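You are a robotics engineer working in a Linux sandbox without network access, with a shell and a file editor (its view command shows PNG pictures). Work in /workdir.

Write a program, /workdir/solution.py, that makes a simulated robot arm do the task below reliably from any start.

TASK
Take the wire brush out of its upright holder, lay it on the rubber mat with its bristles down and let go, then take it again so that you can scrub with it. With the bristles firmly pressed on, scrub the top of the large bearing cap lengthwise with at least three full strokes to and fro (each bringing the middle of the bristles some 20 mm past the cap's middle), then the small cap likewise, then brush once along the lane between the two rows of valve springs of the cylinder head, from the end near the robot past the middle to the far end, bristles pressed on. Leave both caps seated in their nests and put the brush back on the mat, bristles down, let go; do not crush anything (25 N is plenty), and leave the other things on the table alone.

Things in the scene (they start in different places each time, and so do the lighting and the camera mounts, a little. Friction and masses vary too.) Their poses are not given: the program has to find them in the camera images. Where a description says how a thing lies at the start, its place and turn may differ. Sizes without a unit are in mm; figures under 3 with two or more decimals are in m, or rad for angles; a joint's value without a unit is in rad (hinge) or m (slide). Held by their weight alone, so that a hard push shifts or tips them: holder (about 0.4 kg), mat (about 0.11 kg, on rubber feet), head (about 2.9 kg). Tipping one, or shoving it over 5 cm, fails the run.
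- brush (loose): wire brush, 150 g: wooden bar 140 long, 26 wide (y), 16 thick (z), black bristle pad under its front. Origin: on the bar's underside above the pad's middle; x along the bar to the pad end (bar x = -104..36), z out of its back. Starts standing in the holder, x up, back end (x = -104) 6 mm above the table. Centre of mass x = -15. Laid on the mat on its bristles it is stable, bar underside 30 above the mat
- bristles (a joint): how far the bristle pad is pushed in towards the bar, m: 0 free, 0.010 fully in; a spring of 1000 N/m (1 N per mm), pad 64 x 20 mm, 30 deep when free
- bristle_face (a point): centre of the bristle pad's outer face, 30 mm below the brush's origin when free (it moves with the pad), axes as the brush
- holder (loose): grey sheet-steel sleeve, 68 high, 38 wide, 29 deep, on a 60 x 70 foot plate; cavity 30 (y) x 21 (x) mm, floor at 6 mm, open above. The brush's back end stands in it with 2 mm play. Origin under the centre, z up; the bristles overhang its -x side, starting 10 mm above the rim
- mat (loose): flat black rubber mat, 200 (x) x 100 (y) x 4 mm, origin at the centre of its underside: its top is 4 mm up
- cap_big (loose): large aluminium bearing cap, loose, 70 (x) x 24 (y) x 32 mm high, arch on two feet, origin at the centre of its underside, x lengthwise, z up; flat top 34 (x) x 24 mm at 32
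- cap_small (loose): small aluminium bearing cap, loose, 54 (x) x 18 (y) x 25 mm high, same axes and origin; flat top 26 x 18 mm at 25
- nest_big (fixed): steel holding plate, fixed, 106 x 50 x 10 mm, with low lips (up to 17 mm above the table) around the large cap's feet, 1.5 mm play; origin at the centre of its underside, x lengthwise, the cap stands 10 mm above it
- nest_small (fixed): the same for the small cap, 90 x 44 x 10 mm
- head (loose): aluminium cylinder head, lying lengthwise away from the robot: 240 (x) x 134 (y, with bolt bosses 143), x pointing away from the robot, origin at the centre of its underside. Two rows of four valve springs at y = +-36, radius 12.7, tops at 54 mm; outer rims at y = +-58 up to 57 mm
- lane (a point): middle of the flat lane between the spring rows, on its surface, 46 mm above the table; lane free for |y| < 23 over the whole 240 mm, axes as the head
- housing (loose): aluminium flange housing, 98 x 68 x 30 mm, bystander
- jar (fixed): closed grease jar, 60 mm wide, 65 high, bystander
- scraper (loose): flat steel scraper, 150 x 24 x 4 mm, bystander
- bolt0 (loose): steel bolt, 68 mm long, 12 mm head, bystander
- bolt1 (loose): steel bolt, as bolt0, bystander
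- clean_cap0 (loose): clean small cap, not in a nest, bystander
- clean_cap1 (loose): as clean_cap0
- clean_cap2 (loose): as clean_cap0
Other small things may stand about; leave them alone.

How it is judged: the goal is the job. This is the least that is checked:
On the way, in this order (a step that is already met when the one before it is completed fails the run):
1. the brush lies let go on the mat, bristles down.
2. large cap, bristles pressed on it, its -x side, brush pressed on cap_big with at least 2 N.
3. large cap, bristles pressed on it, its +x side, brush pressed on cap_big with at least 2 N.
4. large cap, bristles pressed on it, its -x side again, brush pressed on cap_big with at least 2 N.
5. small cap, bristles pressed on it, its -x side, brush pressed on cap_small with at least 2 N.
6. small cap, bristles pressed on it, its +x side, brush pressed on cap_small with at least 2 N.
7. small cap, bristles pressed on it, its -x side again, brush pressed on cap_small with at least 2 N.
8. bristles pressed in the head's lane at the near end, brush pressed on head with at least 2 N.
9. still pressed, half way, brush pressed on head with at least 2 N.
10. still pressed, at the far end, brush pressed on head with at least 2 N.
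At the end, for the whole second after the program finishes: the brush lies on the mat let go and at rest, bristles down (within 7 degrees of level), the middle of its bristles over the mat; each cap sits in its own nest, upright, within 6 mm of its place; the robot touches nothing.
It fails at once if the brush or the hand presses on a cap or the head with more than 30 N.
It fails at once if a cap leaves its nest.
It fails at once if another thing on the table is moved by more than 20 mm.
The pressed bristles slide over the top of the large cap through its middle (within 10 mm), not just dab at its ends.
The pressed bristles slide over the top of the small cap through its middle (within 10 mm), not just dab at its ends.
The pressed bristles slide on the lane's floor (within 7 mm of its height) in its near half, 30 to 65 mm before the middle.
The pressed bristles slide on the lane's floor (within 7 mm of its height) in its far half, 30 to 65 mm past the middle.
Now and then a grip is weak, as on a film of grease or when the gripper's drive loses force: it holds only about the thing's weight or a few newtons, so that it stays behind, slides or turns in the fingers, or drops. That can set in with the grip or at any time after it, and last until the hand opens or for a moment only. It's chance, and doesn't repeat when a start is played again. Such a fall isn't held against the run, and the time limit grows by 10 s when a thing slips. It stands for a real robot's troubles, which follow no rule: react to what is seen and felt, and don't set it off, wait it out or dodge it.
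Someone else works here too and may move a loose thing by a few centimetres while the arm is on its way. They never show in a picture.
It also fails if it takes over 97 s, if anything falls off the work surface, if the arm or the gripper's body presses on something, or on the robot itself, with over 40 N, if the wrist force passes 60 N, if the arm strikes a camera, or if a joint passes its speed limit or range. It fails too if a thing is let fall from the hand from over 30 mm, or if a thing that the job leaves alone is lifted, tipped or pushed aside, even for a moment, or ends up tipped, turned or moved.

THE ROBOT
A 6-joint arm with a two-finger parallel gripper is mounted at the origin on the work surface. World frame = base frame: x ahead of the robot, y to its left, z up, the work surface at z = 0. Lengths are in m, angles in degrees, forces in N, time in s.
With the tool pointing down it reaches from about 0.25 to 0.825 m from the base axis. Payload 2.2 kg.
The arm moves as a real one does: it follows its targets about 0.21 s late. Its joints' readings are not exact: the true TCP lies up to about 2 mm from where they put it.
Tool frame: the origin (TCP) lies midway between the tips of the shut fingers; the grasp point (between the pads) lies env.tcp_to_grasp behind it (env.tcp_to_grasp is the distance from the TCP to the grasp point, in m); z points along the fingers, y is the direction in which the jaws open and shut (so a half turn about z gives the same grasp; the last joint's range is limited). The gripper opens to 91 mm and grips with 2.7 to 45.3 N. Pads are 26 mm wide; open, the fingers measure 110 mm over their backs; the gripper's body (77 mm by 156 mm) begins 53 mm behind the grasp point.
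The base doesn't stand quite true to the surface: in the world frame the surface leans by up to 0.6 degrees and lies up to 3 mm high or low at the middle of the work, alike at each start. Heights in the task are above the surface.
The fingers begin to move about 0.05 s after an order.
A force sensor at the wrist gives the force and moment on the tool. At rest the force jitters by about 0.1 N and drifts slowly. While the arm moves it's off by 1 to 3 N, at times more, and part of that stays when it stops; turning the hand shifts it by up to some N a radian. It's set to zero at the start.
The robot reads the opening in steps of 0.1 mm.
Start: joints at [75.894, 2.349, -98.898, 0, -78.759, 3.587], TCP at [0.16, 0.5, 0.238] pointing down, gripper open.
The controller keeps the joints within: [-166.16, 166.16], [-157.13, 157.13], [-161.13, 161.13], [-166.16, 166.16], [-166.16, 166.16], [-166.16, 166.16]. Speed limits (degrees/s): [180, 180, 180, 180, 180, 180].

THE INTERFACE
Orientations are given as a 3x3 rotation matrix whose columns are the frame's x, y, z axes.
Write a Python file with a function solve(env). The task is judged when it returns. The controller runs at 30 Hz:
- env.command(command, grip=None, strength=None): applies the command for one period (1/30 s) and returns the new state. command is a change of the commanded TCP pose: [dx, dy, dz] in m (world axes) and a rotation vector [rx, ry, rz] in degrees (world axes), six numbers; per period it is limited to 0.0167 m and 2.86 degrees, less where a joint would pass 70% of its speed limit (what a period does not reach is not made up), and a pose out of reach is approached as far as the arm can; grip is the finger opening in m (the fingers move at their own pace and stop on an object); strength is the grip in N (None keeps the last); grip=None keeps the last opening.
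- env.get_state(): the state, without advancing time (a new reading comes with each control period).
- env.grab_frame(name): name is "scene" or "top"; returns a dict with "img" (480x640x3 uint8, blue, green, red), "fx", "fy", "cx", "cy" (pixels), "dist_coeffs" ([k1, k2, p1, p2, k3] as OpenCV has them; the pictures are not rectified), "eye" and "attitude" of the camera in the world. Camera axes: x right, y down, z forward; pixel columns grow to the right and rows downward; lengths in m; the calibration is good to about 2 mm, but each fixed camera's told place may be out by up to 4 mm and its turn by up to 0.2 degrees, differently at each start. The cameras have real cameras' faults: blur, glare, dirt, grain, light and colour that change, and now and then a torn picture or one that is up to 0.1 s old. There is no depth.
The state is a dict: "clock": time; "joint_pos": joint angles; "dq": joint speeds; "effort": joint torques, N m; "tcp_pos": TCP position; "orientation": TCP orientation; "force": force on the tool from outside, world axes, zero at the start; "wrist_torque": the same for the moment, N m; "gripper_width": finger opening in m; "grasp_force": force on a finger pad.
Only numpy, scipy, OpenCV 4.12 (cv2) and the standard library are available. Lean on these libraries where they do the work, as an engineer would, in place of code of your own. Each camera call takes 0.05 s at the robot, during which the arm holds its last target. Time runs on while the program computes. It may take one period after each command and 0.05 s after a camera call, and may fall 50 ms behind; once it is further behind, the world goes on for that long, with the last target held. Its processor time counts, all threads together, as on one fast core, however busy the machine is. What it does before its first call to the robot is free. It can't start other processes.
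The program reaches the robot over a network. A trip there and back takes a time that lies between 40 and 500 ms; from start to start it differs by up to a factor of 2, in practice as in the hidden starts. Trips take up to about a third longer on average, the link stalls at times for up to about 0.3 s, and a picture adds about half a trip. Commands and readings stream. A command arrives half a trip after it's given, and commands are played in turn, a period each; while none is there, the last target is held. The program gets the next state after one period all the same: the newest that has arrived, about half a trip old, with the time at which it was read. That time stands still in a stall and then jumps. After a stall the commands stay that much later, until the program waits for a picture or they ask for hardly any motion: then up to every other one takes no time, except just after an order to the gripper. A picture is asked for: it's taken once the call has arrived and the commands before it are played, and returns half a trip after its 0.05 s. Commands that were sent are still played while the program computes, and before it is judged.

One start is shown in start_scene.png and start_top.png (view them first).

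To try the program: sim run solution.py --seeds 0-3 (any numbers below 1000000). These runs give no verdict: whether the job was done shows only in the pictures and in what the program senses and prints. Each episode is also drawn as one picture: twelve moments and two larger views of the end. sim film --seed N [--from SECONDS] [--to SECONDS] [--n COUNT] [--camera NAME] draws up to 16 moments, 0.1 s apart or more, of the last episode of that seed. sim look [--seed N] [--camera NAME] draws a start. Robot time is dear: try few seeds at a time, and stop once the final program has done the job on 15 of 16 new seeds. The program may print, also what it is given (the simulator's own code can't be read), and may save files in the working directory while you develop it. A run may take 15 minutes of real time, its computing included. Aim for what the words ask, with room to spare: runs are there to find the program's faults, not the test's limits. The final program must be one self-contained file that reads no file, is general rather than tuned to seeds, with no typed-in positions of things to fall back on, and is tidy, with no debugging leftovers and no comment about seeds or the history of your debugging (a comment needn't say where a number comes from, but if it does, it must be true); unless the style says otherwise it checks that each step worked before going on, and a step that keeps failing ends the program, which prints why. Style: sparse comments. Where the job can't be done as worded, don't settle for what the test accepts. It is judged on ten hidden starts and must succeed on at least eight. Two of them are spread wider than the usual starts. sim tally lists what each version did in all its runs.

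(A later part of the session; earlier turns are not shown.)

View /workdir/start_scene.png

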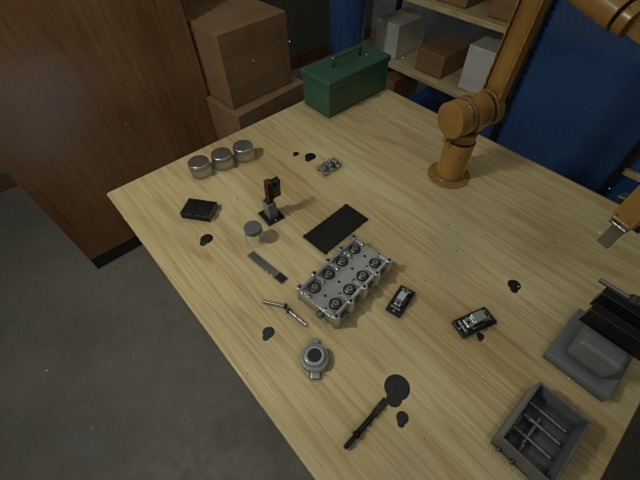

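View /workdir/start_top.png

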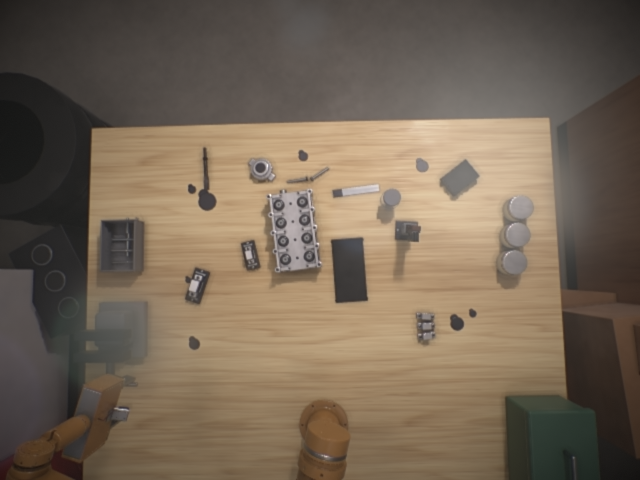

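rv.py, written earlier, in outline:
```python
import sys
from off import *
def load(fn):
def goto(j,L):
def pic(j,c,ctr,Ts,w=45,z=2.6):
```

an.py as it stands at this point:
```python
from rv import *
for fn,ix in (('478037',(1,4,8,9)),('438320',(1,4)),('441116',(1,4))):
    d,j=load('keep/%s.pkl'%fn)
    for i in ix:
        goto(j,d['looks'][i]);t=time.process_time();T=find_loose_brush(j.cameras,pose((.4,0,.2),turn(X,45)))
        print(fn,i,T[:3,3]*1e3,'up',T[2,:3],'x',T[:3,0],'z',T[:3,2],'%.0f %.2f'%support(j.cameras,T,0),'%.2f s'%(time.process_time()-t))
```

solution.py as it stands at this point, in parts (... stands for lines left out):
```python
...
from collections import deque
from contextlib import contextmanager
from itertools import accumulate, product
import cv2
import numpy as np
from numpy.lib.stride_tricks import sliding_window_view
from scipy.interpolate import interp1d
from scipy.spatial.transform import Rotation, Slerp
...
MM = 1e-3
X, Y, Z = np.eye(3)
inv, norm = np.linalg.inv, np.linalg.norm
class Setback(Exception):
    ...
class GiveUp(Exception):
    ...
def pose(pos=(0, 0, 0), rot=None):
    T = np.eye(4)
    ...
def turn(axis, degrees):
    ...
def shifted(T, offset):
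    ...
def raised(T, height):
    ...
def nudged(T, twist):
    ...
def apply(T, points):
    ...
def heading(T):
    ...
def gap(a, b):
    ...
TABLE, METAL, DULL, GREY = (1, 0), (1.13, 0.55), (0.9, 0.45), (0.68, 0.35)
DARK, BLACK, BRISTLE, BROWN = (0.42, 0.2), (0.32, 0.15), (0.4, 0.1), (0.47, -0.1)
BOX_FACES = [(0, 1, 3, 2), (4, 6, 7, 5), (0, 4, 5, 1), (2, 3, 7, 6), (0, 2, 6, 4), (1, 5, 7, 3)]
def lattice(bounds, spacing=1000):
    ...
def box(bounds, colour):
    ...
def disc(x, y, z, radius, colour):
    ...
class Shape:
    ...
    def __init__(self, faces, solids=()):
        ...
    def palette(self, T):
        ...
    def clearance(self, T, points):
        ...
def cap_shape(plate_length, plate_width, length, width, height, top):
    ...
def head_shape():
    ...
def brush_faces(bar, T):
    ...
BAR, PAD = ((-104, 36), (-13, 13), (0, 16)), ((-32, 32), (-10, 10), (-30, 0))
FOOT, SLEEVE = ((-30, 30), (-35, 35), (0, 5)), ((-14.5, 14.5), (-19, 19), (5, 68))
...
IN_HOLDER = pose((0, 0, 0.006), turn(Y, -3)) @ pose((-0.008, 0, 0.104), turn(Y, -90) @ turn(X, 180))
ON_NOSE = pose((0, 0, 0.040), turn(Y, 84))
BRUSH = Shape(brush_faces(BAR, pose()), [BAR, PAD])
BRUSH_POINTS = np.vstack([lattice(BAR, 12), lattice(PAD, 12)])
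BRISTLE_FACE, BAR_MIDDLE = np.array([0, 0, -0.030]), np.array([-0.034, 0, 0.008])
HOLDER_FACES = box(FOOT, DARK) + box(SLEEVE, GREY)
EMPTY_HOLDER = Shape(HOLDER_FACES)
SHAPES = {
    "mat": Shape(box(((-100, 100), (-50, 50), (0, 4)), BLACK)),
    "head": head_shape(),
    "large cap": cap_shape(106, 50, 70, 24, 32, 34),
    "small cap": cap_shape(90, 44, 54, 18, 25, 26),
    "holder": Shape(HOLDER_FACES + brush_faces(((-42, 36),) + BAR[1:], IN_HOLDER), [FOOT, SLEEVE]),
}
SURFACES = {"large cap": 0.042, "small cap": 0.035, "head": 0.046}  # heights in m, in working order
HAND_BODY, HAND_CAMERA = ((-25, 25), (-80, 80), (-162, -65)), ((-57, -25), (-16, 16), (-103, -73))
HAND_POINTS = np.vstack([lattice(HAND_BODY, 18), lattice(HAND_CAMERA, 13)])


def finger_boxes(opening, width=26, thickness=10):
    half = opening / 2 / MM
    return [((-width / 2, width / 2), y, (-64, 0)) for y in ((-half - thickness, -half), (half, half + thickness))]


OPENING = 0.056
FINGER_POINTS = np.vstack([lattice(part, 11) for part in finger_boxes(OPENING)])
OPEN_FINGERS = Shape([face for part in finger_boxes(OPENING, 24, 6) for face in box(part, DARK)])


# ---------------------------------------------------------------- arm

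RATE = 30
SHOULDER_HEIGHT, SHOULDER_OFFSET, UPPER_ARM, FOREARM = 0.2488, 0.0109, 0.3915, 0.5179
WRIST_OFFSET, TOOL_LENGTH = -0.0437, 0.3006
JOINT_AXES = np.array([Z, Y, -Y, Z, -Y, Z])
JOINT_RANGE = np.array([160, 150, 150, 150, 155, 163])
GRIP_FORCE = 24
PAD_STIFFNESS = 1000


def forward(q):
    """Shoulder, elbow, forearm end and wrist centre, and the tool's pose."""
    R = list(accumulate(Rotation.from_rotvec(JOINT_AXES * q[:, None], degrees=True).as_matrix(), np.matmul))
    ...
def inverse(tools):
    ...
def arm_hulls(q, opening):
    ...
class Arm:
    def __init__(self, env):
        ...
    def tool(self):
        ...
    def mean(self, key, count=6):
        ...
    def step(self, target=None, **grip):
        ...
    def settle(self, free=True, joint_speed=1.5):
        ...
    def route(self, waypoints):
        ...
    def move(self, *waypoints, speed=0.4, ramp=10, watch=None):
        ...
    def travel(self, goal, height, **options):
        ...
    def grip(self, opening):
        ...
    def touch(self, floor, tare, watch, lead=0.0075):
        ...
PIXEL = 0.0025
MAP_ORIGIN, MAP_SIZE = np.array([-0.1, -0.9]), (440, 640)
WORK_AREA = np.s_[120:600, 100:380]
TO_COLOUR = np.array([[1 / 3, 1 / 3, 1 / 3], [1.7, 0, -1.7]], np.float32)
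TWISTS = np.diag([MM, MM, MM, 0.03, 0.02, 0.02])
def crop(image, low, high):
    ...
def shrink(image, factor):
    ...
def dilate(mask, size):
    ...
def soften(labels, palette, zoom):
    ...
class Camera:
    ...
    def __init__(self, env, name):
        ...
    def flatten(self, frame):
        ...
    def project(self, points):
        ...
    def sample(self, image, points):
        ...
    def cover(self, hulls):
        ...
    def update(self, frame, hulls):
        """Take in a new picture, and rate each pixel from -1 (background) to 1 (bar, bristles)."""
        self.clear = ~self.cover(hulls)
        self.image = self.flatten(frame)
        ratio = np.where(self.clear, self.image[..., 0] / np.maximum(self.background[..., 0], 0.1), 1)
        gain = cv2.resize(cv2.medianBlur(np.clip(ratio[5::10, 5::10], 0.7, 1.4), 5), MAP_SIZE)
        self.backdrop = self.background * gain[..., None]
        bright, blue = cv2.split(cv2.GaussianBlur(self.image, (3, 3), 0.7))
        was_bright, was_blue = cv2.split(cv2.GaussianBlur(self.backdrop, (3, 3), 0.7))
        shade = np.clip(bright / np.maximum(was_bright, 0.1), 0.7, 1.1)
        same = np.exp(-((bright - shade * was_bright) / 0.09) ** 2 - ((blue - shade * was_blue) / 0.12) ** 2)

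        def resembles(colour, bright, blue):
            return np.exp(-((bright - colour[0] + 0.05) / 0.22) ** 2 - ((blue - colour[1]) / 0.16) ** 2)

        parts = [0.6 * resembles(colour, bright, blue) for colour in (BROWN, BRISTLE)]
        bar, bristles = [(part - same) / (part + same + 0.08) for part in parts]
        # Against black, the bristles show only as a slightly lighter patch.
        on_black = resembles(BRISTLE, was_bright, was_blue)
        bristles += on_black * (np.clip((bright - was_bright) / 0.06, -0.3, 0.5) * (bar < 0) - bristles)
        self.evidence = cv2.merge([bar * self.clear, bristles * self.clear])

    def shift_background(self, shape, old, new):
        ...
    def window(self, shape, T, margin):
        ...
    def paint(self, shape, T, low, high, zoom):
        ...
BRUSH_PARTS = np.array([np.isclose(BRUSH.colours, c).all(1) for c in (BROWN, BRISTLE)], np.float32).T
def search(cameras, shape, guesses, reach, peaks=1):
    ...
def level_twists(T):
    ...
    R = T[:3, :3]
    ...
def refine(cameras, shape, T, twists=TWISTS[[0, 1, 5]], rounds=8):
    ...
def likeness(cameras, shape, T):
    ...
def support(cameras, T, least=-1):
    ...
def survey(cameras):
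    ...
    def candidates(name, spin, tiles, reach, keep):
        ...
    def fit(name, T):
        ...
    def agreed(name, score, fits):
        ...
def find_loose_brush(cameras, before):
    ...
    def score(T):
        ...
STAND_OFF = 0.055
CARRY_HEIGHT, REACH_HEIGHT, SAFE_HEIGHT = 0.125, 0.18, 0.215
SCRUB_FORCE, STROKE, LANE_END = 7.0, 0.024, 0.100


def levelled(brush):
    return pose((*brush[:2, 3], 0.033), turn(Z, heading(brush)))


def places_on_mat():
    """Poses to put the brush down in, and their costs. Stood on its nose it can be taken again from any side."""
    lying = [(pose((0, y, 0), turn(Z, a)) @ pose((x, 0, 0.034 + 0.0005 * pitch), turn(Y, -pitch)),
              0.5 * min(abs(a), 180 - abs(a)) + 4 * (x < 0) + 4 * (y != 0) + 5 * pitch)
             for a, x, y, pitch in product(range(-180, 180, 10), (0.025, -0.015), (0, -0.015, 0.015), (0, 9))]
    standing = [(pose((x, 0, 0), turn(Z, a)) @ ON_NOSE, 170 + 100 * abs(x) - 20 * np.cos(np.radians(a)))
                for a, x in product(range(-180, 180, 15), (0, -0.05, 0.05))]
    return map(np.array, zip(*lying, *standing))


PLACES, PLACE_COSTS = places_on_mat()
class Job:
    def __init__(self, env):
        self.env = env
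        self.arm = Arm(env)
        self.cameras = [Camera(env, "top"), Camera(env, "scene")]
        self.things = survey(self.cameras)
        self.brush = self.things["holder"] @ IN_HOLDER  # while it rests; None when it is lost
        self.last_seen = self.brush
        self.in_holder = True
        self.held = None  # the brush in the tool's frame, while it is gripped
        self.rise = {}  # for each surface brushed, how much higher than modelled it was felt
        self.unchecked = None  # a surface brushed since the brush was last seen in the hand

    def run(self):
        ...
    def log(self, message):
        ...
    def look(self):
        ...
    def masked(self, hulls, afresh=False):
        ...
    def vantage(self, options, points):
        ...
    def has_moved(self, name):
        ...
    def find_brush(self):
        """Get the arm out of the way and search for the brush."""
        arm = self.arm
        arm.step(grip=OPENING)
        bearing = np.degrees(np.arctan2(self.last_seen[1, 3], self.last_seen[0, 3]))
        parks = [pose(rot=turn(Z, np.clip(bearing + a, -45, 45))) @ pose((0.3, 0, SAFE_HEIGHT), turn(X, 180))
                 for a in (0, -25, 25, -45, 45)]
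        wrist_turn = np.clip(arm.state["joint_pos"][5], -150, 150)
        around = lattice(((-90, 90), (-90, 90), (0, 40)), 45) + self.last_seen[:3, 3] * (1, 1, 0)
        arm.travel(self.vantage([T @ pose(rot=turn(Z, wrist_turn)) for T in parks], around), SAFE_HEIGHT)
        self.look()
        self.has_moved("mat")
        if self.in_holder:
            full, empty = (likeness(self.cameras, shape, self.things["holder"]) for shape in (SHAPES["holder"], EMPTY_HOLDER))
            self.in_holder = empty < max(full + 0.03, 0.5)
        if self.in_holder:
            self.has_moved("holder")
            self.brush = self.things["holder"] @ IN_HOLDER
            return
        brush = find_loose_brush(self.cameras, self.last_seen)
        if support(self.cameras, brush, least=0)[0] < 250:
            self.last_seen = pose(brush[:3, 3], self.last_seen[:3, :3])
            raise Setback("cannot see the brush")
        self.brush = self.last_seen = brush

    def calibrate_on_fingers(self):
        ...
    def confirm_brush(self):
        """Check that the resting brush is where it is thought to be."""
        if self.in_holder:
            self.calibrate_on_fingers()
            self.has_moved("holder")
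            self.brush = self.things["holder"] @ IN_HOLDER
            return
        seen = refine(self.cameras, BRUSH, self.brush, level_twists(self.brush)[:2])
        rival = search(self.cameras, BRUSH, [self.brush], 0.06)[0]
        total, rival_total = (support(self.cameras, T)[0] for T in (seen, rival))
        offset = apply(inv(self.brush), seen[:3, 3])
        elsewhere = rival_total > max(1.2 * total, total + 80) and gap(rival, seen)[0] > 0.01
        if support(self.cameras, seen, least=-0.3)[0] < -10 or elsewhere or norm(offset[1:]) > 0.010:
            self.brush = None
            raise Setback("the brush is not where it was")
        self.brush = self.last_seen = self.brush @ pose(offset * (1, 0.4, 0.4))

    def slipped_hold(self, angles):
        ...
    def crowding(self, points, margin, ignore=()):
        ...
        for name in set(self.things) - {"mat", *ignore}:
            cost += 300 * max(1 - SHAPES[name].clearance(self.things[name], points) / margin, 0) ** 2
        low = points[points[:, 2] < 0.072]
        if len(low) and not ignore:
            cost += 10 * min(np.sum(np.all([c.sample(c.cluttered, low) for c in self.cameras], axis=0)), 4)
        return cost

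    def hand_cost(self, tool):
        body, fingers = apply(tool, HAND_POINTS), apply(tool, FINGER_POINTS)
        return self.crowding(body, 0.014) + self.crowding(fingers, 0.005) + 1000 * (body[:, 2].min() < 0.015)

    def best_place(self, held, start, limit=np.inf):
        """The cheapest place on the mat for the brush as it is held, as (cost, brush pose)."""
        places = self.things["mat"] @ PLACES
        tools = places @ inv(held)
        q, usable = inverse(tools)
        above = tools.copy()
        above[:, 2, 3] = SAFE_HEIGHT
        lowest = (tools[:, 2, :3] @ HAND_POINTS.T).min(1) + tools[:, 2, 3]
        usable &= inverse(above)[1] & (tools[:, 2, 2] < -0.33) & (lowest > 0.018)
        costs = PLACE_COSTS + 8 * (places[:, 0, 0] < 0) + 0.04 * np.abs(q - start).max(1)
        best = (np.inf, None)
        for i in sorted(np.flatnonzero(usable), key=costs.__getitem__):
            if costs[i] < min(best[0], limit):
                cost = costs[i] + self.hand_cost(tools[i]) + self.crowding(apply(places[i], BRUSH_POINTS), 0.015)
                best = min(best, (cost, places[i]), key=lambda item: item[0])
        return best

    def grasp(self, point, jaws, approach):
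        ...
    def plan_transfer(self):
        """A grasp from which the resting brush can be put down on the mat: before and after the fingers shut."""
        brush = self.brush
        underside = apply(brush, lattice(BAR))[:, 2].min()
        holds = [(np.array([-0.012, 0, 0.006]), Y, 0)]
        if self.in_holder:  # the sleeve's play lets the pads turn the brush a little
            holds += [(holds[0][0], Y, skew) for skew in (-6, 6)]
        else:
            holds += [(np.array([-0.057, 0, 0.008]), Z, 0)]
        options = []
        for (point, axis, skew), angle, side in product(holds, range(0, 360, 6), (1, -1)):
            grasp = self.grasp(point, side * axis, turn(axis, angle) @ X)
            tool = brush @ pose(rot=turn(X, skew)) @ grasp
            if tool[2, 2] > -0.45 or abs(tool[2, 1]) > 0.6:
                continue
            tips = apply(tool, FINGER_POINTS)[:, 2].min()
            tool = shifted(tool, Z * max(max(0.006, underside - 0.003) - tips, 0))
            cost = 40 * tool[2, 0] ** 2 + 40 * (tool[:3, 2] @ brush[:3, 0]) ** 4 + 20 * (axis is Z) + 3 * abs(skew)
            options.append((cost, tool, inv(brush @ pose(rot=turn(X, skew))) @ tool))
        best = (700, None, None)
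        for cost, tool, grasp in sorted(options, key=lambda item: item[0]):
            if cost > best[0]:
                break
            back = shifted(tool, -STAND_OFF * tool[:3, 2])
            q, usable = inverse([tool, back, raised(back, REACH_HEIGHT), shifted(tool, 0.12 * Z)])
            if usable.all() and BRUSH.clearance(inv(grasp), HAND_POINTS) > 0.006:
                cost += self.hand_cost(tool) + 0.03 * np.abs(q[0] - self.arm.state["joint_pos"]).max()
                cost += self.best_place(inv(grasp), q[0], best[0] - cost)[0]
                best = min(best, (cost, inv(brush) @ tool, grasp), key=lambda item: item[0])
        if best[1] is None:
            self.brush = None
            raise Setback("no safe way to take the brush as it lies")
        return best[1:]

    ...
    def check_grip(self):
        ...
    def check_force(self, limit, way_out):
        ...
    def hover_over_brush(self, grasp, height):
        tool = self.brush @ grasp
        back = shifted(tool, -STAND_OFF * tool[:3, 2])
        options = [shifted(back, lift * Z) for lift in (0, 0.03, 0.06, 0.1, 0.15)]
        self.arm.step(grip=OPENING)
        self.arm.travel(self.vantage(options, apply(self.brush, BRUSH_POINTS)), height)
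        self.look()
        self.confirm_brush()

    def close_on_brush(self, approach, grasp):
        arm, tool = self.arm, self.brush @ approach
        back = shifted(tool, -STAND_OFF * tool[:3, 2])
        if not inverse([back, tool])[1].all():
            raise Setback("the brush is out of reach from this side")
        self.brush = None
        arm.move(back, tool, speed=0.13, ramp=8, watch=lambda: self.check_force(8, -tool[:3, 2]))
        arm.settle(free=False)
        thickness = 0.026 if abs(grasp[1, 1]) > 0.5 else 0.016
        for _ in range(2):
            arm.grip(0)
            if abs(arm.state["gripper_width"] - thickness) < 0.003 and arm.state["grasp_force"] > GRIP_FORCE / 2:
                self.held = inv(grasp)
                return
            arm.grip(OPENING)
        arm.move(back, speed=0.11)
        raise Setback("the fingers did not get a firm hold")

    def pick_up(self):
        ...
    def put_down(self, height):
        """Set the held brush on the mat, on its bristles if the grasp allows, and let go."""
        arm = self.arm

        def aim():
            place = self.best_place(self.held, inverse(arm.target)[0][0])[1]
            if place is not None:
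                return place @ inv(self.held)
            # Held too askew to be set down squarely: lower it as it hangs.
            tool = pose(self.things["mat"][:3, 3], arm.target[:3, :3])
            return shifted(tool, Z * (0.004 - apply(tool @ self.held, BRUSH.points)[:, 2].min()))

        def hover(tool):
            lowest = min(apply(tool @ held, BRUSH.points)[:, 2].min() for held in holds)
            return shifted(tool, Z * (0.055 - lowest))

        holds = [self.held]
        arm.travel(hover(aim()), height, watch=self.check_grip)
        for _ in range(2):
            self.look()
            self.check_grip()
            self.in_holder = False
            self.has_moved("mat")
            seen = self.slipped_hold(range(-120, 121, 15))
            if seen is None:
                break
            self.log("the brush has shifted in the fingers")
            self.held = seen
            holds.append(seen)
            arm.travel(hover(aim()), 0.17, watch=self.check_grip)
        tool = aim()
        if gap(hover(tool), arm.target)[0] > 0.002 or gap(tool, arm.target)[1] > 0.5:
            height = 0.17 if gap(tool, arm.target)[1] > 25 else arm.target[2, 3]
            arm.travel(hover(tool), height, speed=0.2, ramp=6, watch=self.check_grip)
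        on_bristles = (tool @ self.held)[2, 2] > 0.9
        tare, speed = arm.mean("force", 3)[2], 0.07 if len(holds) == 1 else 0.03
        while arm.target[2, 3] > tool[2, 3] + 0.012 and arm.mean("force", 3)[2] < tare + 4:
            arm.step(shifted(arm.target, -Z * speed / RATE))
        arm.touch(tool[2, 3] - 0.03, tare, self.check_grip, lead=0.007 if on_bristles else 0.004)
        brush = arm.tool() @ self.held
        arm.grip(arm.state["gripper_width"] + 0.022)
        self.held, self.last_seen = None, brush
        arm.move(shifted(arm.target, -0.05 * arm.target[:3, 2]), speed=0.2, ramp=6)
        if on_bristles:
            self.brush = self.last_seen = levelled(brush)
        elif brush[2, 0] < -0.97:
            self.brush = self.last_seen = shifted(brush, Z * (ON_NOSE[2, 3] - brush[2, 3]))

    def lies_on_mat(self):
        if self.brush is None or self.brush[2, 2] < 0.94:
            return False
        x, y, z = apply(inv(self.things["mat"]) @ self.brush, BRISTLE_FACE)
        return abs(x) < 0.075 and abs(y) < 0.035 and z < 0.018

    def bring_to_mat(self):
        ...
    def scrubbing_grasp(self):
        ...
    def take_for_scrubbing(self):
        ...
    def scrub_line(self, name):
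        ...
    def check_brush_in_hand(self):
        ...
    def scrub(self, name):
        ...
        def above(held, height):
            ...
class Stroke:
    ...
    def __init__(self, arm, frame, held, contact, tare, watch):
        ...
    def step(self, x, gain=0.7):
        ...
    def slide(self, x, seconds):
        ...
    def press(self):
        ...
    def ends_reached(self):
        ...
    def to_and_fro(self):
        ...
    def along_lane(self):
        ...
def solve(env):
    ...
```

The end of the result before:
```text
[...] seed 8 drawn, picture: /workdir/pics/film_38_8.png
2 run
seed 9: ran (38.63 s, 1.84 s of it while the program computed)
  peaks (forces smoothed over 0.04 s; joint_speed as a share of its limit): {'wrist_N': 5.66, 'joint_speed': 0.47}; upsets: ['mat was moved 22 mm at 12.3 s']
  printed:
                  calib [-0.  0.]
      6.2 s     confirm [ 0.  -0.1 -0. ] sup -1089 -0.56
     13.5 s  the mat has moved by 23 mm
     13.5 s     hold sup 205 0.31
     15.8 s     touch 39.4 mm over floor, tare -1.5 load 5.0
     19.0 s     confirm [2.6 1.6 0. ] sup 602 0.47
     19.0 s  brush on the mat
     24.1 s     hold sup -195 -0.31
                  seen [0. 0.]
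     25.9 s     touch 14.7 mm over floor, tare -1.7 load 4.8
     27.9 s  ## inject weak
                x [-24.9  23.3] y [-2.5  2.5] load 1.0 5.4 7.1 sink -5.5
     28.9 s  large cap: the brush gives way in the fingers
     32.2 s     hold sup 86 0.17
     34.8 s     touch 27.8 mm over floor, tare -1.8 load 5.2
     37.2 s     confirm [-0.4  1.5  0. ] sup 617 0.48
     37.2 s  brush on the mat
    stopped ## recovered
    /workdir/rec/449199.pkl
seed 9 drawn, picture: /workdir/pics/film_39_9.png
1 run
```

```bash
cd /workdir; cp rec/438320.pkl keep/438320b.pkl; cp rec/472041.pkl keep/; export OMP_NUM_THREADS=1 OPENBLAS_NUM_THREADS=1; python3 rv.py 472041:0,1,2,3,4 438320:3 449199:0,3; cat > an.py <<'E'
from rv import *
d,j=load('rec/438320.pkl');goto(j,d['looks'][3]);brush=d['looks'][3]['seen'];print(brush,j.things['head'])
for a,side in product(range(0,360,6),(1,-1)):
    g=j.grasp(np.array([-.057,0,.008]),side*Z,turn(Z,a)@X);tool=brush@g
    if tool[2,2]>-.45: continue
    tips = apply(tool, FINGER_POINTS)[:, 2].min();tool = shifted(tool, Z * max(.006 - tips, 0));g=inv(brush)@tool
    back = shifted(tool, -STAND_OFF * tool[:3, 2]);q,u=inverse([tool, back, raised(back, REACH_HEIGHT), shifted(tool, 0.12 * Z)])
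    print(a,side,q[0].round(),u,'%.3f'%BRUSH.clearance(brush, apply(tool, HAND_POINTS)),'%.0f %.0f'%(j.best_place(inv(g),q[0])[0],j.hand_cost(tool)))
E
python3 an.py
```

View /workdir/t.png

```text
[[ 0.95  0.02 -0.31  0.42]
 [ 0.31  0.02  0.95 -0.02]
 [ 0.03 -1.    0.01  0.01]
 [ 0.    0.    0.    1.  ]] [[ 1.   -0.02  0.    0.6 ]
 [ 0.02  1.    0.   -0.07]
 [ 0.    0.    1.    0.  ]
 [ 0.    0.    0.    1.  ]]
30 1 [ -48.   -6. -158.   96.  -54.   33.] [False False False False] 0.013 157 0
30 -1 [ -48.   -6. -158.   96.  -54. -147.] [False False False False] 0.013 157 1000
36 1 [ -42.  -15. -158.   89.  -46.   48.] [False False False False] 0.016 158 0
36 -1 [ -42.  -15. -158.   89.  -46. -132.] [False False False False] 0.016 157 1000
42 1 [ -34.  -22. -158.   79.  -39.   65.] [False False False False] 0.020 159 0
42 -1 [ -34.  -22. -158.   79.  -39. -115.] [False False False False] 0.020 156 0
48 1 [ -27.  -25. -156.   65.  -33.   83.] [False False False False] 0.025 159 0
48 -1 [ -27.  -25. -156.   65.  -33.  -97.] [False False False False] 0.025 155 0
54 1 [ -20.  -26. -154.   50.  -30.  103.] [False False  True False] 0.029 160 0
54 -1 [ -20.  -26. -154.   50.  -30.  -77.] [False False  True False] 0.029 154 0
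60 1 [ -14.  -25. -152.   36.  -30.  120.] [False False  True  True] 0.034 161 0
60 -1 [ -14.  -25. -152.   36.  -30.  -60.] [False False  True  True] 0.034 154 0
66 1 [ -10.  -22. -149.   24.  -32.  134.] [ True False  True  True] 0.038 161 0
66 -1 [ -10.  -22. -149.   24.  -32.  -46.] [ True False  True  True] 0.038 153 0
72 1 [  -7.  -19. -146.   15.  -36.  144.] [ True  True  True  True] 0.042 inf 0
72 -1 [  -7.  -19. -146.   15.  -36.  -36.] [ True  True  True  True] 0.042 inf 0
78 1 [  -5.  -15. -143.    9.  -40.  151.] [ True  True  True  True] 0.045 inf 0
78 -1 [  -5.  -15. -143.    9.  -40.  -29.] [ True  True  True  True] 0.045 inf 0
84 1 [  -2.  -11. -140.    5.  -44.  156.] [ True  True  True  True] 0.047 inf 0
84 -1 [  -2.  -11. -140.    5.  -44.  -24.] [ True  True  True  True] 0.047 inf 0
90 1 [  -1.   -6. -136.    2.  -49.  160.] [ True  True  True  True] 0.049 inf 0
90 -1 [  -1.   -6. -136.    2.  -49.  -20.] [ True  True  True  True] 0.049 inf 0
96 1 [   1.   -2. -132.   -1.  -54.  163.] [ True  True  True  True] 0.046 inf 0
96 -1 [   1.   -2. -132.   -1.  -54.  -17.] [ True  True  True  True] 0.046 inf 0
102 1 [   2.    3. -128.   -2.  -60.  165.] [False False False False] 0.044 inf 0
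102 -1 [   2.    3. -128.   -2.  -60.  -15.] [ True  True  True  True] 0.044 inf 0
108 1 [   3.    7. -124.   -4.  -65.  167.] [False False False False] 0.039 inf 0
108 -1 [   3.    7. -124.   -4.  -65.  -13.] [ True  True  True  True] 0.041 inf 0
114 1 [   4.   12. -120.   -5.  -70.  168.] [False False False False] 0.032 inf 0
114 -1 [   4.   12. -120.   -5.  -70.  -12.] [ True  True  True  True] 0.038 inf 0
120 1 [   5.   16. -117.   -6.  -75.  169.] [False False False False] 0.024 inf 0
120 -1 [   5.   16. -117.   -6.  -75.  -11.] [ True  True  True  True] 0.033 inf 0
126 1 [   5.   21. -113.   -7.  -80.  170.] [False False False False] 0.016 inf 0
126 -1 [   5.   21. -113.   -7.  -80.  -10.] [ True  True  True  True] 0.029 inf 0
132 1 [   6.   25. -109.   -7.  -85.  171.] [False False False False] 0.008 inf 6
132 -1 [   6.   25. -109.   -7.  -85.   -9.] [ True  True  True  True] 0.023 inf 0
138 1 [   7.   30. -106.   -8.  -90.  171.] [False False False False] 0.000 inf 33
138 -1 [   7.   30. -106.   -8.  -90.   -9.] [ True  True  True  True] 0.018 inf 0
144 1 [   7.   34. -102.   -8.  -95.  172.] [False False False False] 0.000 inf 59
144 -1 [   7.   34. -102.   -8.  -95.   -8.] [ True  True  True  True] 0.012 inf 3
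150 1 [   7.   39.  -99.   -9. -100.  172.] [False False False False] 0.000 inf 1129
150 -1 [   7.   39.  -99.   -9. -100.   -8.] [ True  True  True  True] 0.005 inf 129
```

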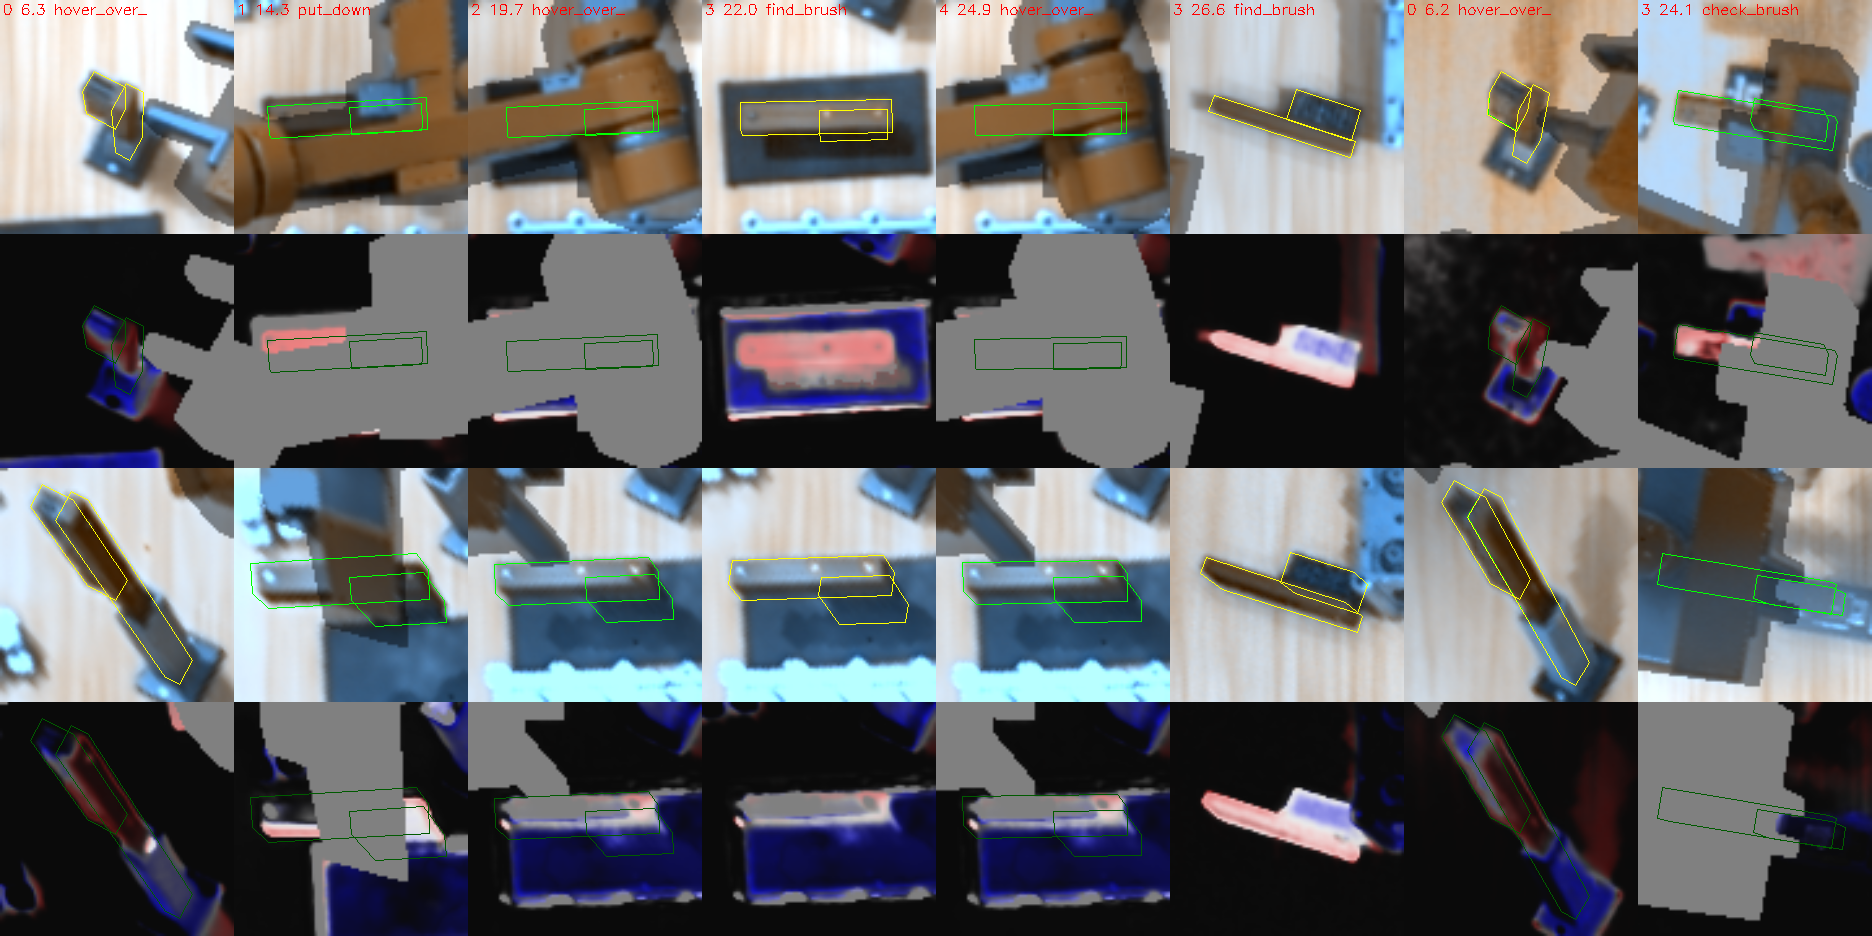

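```bash
cd /workdir; python3 - <<'E'
s=open('solution.py').read()
def rep(a,b,n=1):
    global s
    assert s.count(a)==n,(a,s.count(a)); s=s.replace(a,b)
def between(a,b,new):
    global s
    i=s.index(a);j=s.index(b,i);s=s[:i]+new+s[j:]
rep('''        parts = [0.6 * resembles(colour, bright, blue) for colour in (BROWN, BRISTLE)]
''','''        glare = 0.08 * (1 - resembles(TABLE, bright, blue))  # can give the brush any colour
        parts = [0.6 * resembles(colour, bright, blue) + glare for colour in (BROWN, BRISTLE)]
''')
rep("JOINT_RANGE = np.array([160, 150, 150, 150, 155, 163])","JOINT_RANGE = np.array([160, 150, 154, 150, 142, 163])")
rep('''FINGER_POINTS = np.vstack([lattice(part, 11) for part in finger_boxes(OPENING)])
''','''FINGER_POINTS = {opening: np.vstack([lattice(part, 11) for part in finger_boxes(opening)])
                 for opening in (OPENING, NARROW_OPENING)}
''')
rep("OPENING = 0.056\n","OPENING, NARROW_OPENING = 0.056, 0.040\n")
rep("def places_on_mat():",'''def across_width(grasp):
    return abs(grasp[1, 1]) > 0.5


def opening_for(grasp):
    return OPENING if across_width(grasp) else NARROW_OPENING


def places_on_mat():''')
rep('''    """Poses to put the brush down in, and their costs. Stood on its nose it can be taken again from any side."""''','''    """Poses to put the brush down in, and their costs.

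    A fallen brush cannot be righted in one grasp: it is stood on its nose first, and before that turned if need be."""''')
rep('''    return map(np.array, zip(*lying, *standing))''','''    turned = [(pose((0, 0, z * MM), turn(Z, a) @ turn(X, roll)) @ pose(-BAR_MIDDLE), 380 + 0.2 * abs(a - 180))
              for a, (roll, z) in product(range(140, 221, 20), ((90, 17), (-90, 17), (180, 12)))]
    return map(np.array, zip(*lying, *standing, *turned))''')
between("    def hand_cost","    def best_place",'''    def hand_cost(self, tool, q, grasp):
        body = np.vstack([apply(tool, HAND_POINTS), arm_hulls(q, OPENING)[5]])
        fingers = apply(tool, FINGER_POINTS[opening_for(grasp)])
        return self.crowding(body, 0.014) + self.crowding(fingers, 0.005) + 1000 * (body[:, 2].min() < 0.015)

''')
rep("& (tools[:, 2, 2] < -0.33) & (lowest > 0.018)","& (tools[:, 2, 3] - TOOL_LENGTH * tools[:, 2, 2] > 0.14) & (lowest > 0.018)")
rep('''                cost = costs[i] + self.hand_cost(tools[i]) + self.crowding(apply(places[i], BRUSH_POINTS), 0.015)
''','''                cost = costs[i] + self.hand_cost(tools[i], q[i], inv(held))
                cost += self.crowding(apply(places[i], BRUSH_POINTS), 0.015)
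''')
rep("underside = apply(brush, lattice(BAR))[:, 2].min()","ground = max(apply(brush, BRUSH_POINTS)[:, 2].min(), 0.003)")
rep("holds += [(np.array([-0.057, 0, 0.008]), Z, 0)]","holds += [(np.array([x, 0, 0.008]), axis, 0) for x, axis in ((-0.057, Z), (-0.08, Z), (-0.06, Y))]")
rep('''            tips = apply(tool, FINGER_POINTS)[:, 2].min()
            tool = shifted(tool, Z * max(max(0.006, underside - 0.003) - tips, 0))
            cost = 40 * tool[2, 0] ** 2 + 40 * (tool[:3, 2] @ brush[:3, 0]) ** 4 + 20 * (axis is Z) + 3 * abs(skew)
''','''            tips = apply(tool, FINGER_POINTS[opening_for(grasp)])[:, 2].min()
            tool = shifted(tool, Z * max(ground + 0.003 - tips, 0))
            cost = 40 * tool[2, 0] ** 2 + 40 * (tool[:3, 2] @ brush[:3, 0]) ** 4 + 3 * abs(skew)
            cost += 600 * abs(point[0] - holds[0][0][0])
''')
rep("cost += self.hand_cost(tool) +","cost += self.hand_cost(tool, q[0], grasp) +")
rep("best = (700, None, None)","best = (900, None, None)")
rep('''        self.arm.step(grip=OPENING)
        self.arm.travel(self.vantage(options''','''        self.arm.step(grip=opening_for(grasp))
        self.arm.travel(self.vantage(options''')
rep("thickness = 0.026 if abs(grasp[1, 1]) > 0.5 else 0.016","thickness = 0.026 if across_width(grasp) else 0.016")
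rep("            arm.grip(OPENING)\n","            arm.grip(opening_for(grasp))\n")
between("        if on_bristles:\n            self.brush","    def lies_on_mat",'''        if np.abs(brush[2, :3]).max() > 0.9:
            self.brush = self.last_seen = levelled(brush) if on_bristles else brush

''')
rep("        self.brush = self.last_seen = brush\n\n    def calib","""        self.seen_twice = gap(brush, self.last_seen)[0] < 0.010
        self.brush = self.last_seen = brush

    def calib""")
rep('''        seen = refine(self.cameras, BRUSH, self.brush, level_twists(self.brush)[:2])
''','''        if self.seen_twice:
            self.seen_twice = False
            return
        seen = refine(self.cameras, BRUSH, self.brush, level_twists(self.brush)[:2])
''')
rep("        self.in_holder = True\n","        self.in_holder, self.seen_twice = True, False\n")
open('solution.py','w').write(s)
E
cat > an.py <<'E'
from rv import *
d,j=load('keep/438320b.pkl');goto(j,d['looks'][3]);j.brush=d['looks'][3]['seen'];j.in_holder=False
def plan(j):
    t=time.process_time()
    try: ap,g=j.plan_transfer()
    except Setback: return 'none'
    q=inverse(j.brush@ap)[0][0];c,P=j.best_place(inv(g),q);return '%s tilt %.0f gx %.0f q %s -> c %.0f up %s q %s %.2fs'%('W' if across_width(g) else 'T',np.degrees(np.arccos(-(j.brush@ap)[2,2])),(g[0,3]-.0115*g[0,2])*1e3,q.round(),c,P[2,:3],inverse(P@g)[0][0].round(),time.process_time()-t)
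print(plan(j));rng=np.random.default_rng(0)
for k in range(30):
    roll,z=[(90,.013),(-90,.013),(180,.016),(0,.029)][k%4]
    while 1:
        j.brush=pose((rng.uniform(.33,.65),rng.uniform(-.35,.35),z),turn(Z,rng.uniform(-50,50)+180*(k%3==0))@turn(X,roll))
        if all(SHAPES[n].clearance(T,apply(j.brush,BRUSH_POINTS))>.003 for n,T in j.things.items() if n!='mat'):break
    print(roll,j.brush[:2,3],'%4.0f'%heading(j.brush),plan(j))
d,j=load('keep/472041.pkl')
for i in (2,4):
    goto(j,d['looks'][i]);j.in_holder=False;print(support(j.cameras,j.brush));b=j.brush;j.confirm_brush();print((j.brush-b)[:3,3]*1e3)
for fn,ix in (('478037',(1,4,8,9)),('438320',(1,4)),('441116',(1,4)),('472041',(3,))):
    d,j=load('keep/%s.pkl'%fn)
    for i in ix:
        goto(j,d['looks'][i]);T=find_loose_brush(j.cameras,pose((.4,0,.2),turn(X,45)))
        print(fn,i,T[:3,3]*1e3,'up',T[2,:3],'x',T[:3,0],'z',T[:3,2],'%.0f %.2f'%support(j.cameras,T,0))
E
export OMP_NUM_THREADS=1 OPENBLAS_NUM_THREADS=1; python3 an.py
```

```text
T tilt 14 gx -57 q [  -5.  -15. -143.    9.  -40.  -29.] -> c 153 up [-0.99  0.    0.1 ] q [ -53.   47.  -83.   45. -116.   27.] 0.27s
90 [0.34 0.22] -139 T tilt 12 gx -57 q [  40.   16. -112.   -0.  -64.   -2.] -> c 157 up [-0.99  0.    0.1 ] q [   5.   23. -132.  -79.  -82.  161.] 0.21s
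-90 [ 0.6  -0.33]   23 T tilt 12 gx -57 q [-34.  28. -95.  13. -51. -64.] -> c 154 up [-0.99  0.    0.1 ] q [ -53.   47.  -84.   45. -115.   27.] 0.44s
180 [0.39 0.25]    4 W tilt 24 gx -12 q [  48.   -4. -139.  -33.  -31.   70.] -> c 157 up [-0.99  0.    0.1 ] q [ -62.    8. -151.  128.  -58.   17.] 0.36s
0 [0.37 0.12] -165 W tilt 0 gx -12 q [  23.   -2. -129.    0.  -52.    8.] -> c 6 up [0. 0. 1.] q [ -28.    9. -117.    0.  -54.  155.] 0.07s
90 [0.64 0.13]   15 T tilt 24 gx -80 q [  13.   11. -121.    2.  -24.   -4.] -> c 153 up [-0.99  0.    0.1 ] q [   3.   10. -135.  -73.  -73.  -31.] 0.20s
-90 [0.49 0.27]   43 T tilt 12 gx -57 q [  31.    7. -123.    4.  -38.  -16.] -> c 153 up [-0.99  0.    0.1 ] q [ -53.   47.  -84.   45. -115.   27.] 0.27s
180 [0.44 0.05]  162 W tilt 24 gx -12 q [   4.   24. -103.    9.  -75. -162.] -> c 158 up [-0.99  0.    0.1 ] q [ -62.    8. -151.  128.  -58.   17.] 0.32s
0 [0.36 0.23]   29 W tilt 0 gx -12 q [  38.    0. -127.   -0.  -52.    9.] -> c 3 up [0. 0. 1.] q [ -28.    9. -117.    0.  -54.  -25.] 0.06s
90 [0.41 0.26]  -44 T tilt 12 gx -57 q [  51.   10. -121.  -15.  -51.  105.] -> c 155 up [-0.99  0.    0.1 ] q [   5.   23. -132.  -79.  -82.  -19.] 0.44s
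-90 [ 0.46 -0.21]  139 T tilt 18 gx -57 q [ -21.   11. -120.  -12.  -32.   29.] -> c 391 up [ 0. -1.  0.] q [ -32.    3. -127.   15.  -35.  -41.] 0.26s
180 [0.39 0.31]  -13 W tilt 24 gx -12 q [  55.    7. -128.  -35.  -41.   95.] -> c 157 up [-0.99  0.    0.1 ] q [ -62.    8. -151.  128.  -58.   17.] 0.42s
0 [0.36 0.09]   43 W tilt 0 gx -12 q [  18.   -7. -134.    0.  -53.  -25.] -> c 2 up [0. 0. 1.] q [ -28.    9. -117.    0.  -54.  -25.] 0.09s
90 [0.38 0.33] -141 T tilt 12 gx -57 q [ 45.  29. -95.   1. -68.   5.] -> c 156 up [-0.99  0.    0.1 ] q [   5.   23. -132.  -79.  -82.  161.] 0.21s
-90 [0.34 0.16]   11 T tilt 12 gx -57 q [  40.  -22. -149.   -8.  -42.   34.] -> c 154 up [-0.99  0.    0.1 ] q [ -53.   47.  -84.   45. -115.   27.] 0.24s
180 [0.34 0.15]  -48 W tilt 24 gx -12 q [  49.   -4. -139.  -31.  -52.  118.] -> c 157 up [-0.99  0.    0.1 ] q [ -62.    8. -151.  128.  -58.   17.] 0.43s
0 [0.35 0.24]  137 W tilt 0 gx -12 q [  37.    2. -125.    0.  -52.   80.] -> c 3 up [0. 0. 1.] q [ -28.    9. -117.    0.  -54.  155.] 0.11s
90 [0.42 0.06]    5 T tilt 12 gx -57 q [  14.  -14. -143.   -3.  -39.   10.] -> c 153 up [-0.99  0.    0.1 ] q [   5.   23. -132.  -79.  -82.  -19.] 0.20s
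-90 [0.59 0.04]  -21 T tilt 18 gx -57 q [  16.   11. -122.  -19.  -35.   52.] -> c 153 up [-0.99  0.    0.1 ] q [ -53.   43.  -86.   43. -111.   28.] 0.45s
180 [0.46 0.22] -167 W tilt 30 gx -12 q [ 25.  37. -86.   6. -86.  11.] -> c 157 up [-0.99  0.    0.1 ] q [ -59.   -0. -152.  124.  -47. -154.] 0.26s
0 [0.46 0.29]  -46 W tilt 6 gx -12 q [  33.   18. -106.    7.  -57.   75.] -> c 4 up [0. 0. 1.] q [ -26.   13. -113.   -3.  -60.  -22.] 0.11s
90 [ 0.33 -0.09]  -42 T tilt 12 gx -57 q [   2.  -29. -154.  -11.  -47.   52.] -> c 153 up [-0.99  0.    0.1 ] q [   5.   23. -132.  -79.  -82.  -19.] 0.26s
-90 [ 0.35 -0.08]  173 T tilt 12 gx -57 q [  -9.   11. -118.   -0.  -62.   -2.] -> c 156 up [-0.99  0.    0.1 ] q [ -53.   47.  -84.   45. -115. -153.] 0.22s
180 [0.49 0.33]   28 W tilt 24 gx -12 q [  40.   11. -122.  -13.  -24.   23.] -> c 156 up [-0.99  0.    0.1 ] q [ -62.    8. -151.  128.  -58.   17.] 0.19s
0 [ 0.43 -0.16]   36 W tilt 0 gx -12 q [ -18.    6. -122.    0.  -53.  -54.] -> c 1 up [0. 0. 1.] q [ -28.    9. -117.    0.  -54.  -25.] 0.09s
90 [ 0.51 -0.35] -153 T tilt 12 gx -57 q [-31.  28. -96.  13. -51. -66.] -> c 389 up [0. 1. 0.] q [ -30.    6. -123.    8.  -41.  -33.] 0.45s
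-90 [0.64 0.06]  -18 T tilt 12 gx -57 q [  15.   20. -108.  -10.  -42.   39.] -> c 153 up [-0.99  0.    0.1 ] q [ -53.   47.  -84.   45. -115.   27.] 0.45s
180 [0.39 0.12]  -30 W tilt 24 gx -12 q [  38.   -7. -142.  -35.  -41.   95.] -> c 157 up [-0.99  0.    0.1 ] q [ -62.    8. -151.  128.  -58.   17.] 0.43s
0 [0.51 0.07] -134 W tilt 0 gx -12 q [  12.   16. -110.   -0.  -54.  -34.] -> c 8 up [0. 0. 1.] q [ -28.    9. -117.    0.  -54.  155.] 0.13s
90 [ 0.35 -0.  ]   24 T tilt 12 gx -57 q [  -5.  -26. -150.    8.  -45.  -35.] -> c 153 up [-0.99  0.    0.1 ] q [   5.   23. -132.  -79.  -82.  -19.] 0.24s
-90 [ 0.39 -0.08]  -44 T tilt 12 gx -57 q [   7.  -14. -144.  -14.  -43.   61.] -> c 153 up [-0.99  0.    0.1 ] q [ -53.   47.  -84.   45. -115.   27.] 0.32s
(np.float32(71.9518), np.float64(0.055561233579422054))
[-1.01 -1.61  0.  ]
(np.float32(48.16458), np.float64(0.037307963825583365))
[-0.84 -1.63  0.  ]
478037 1 [ 519.95 -224.13   13.01] up [-0.   -0.99  0.12] x [ 0.21  0.98 -0.  ] z [-0.97  0.21  0.12] 1044 0.54
478037 4 [ 416.96 -279.84   42.75] up [-0.99  0.01  0.1 ] x [ 0.1  -0.02 -0.99] z [ 0.94 -0.31  0.1 ] 701 0.39
478037 8 [ 459.66 -285.63   15.01] up [0.02 0.99 0.15] x [1.   0.   0.02] z [-0.   -0.99  0.15] 524 0.24
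478037 9 [ 460.3  -284.4    17.36] up [0.04 0.99 0.15] x [1.   0.01 0.04] z [ 0.01 -0.99  0.15] 522 0.24
438320 1 [ 479.48 -202.04   17.  ] up [ 0.02 -0.99  0.14] x [0.29 0.96 0.02] z [-0.95  0.29  0.14] 1102 0.57
438320 4 [ 388.61 -249.03   40.92] up [-0.99 -0.    0.1 ] x [ 0.1  -0.03 -0.99] z [ 0.95 -0.3   0.1 ] 929 0.51
441116 1 [ 444.77 -365.52    8.79] up [-0.09 -0.99  0.05] x [ 0.74 -0.67 -0.09] z [0.67 0.74 0.05] 1289 0.56
441116 4 [ 477.09 -253.83   35.58] up [-1.   -0.    0.09] x [ 0.08 -0.03 -1.  ] z [ 0.96 -0.28  0.09] 712 0.43
472041 3 [ 489.63 -171.23   33.46] up [0.02 0.21 0.98] x [ 1.   -0.02  0.02] z [-0.03 -0.21  0.98] 929 0.42
```

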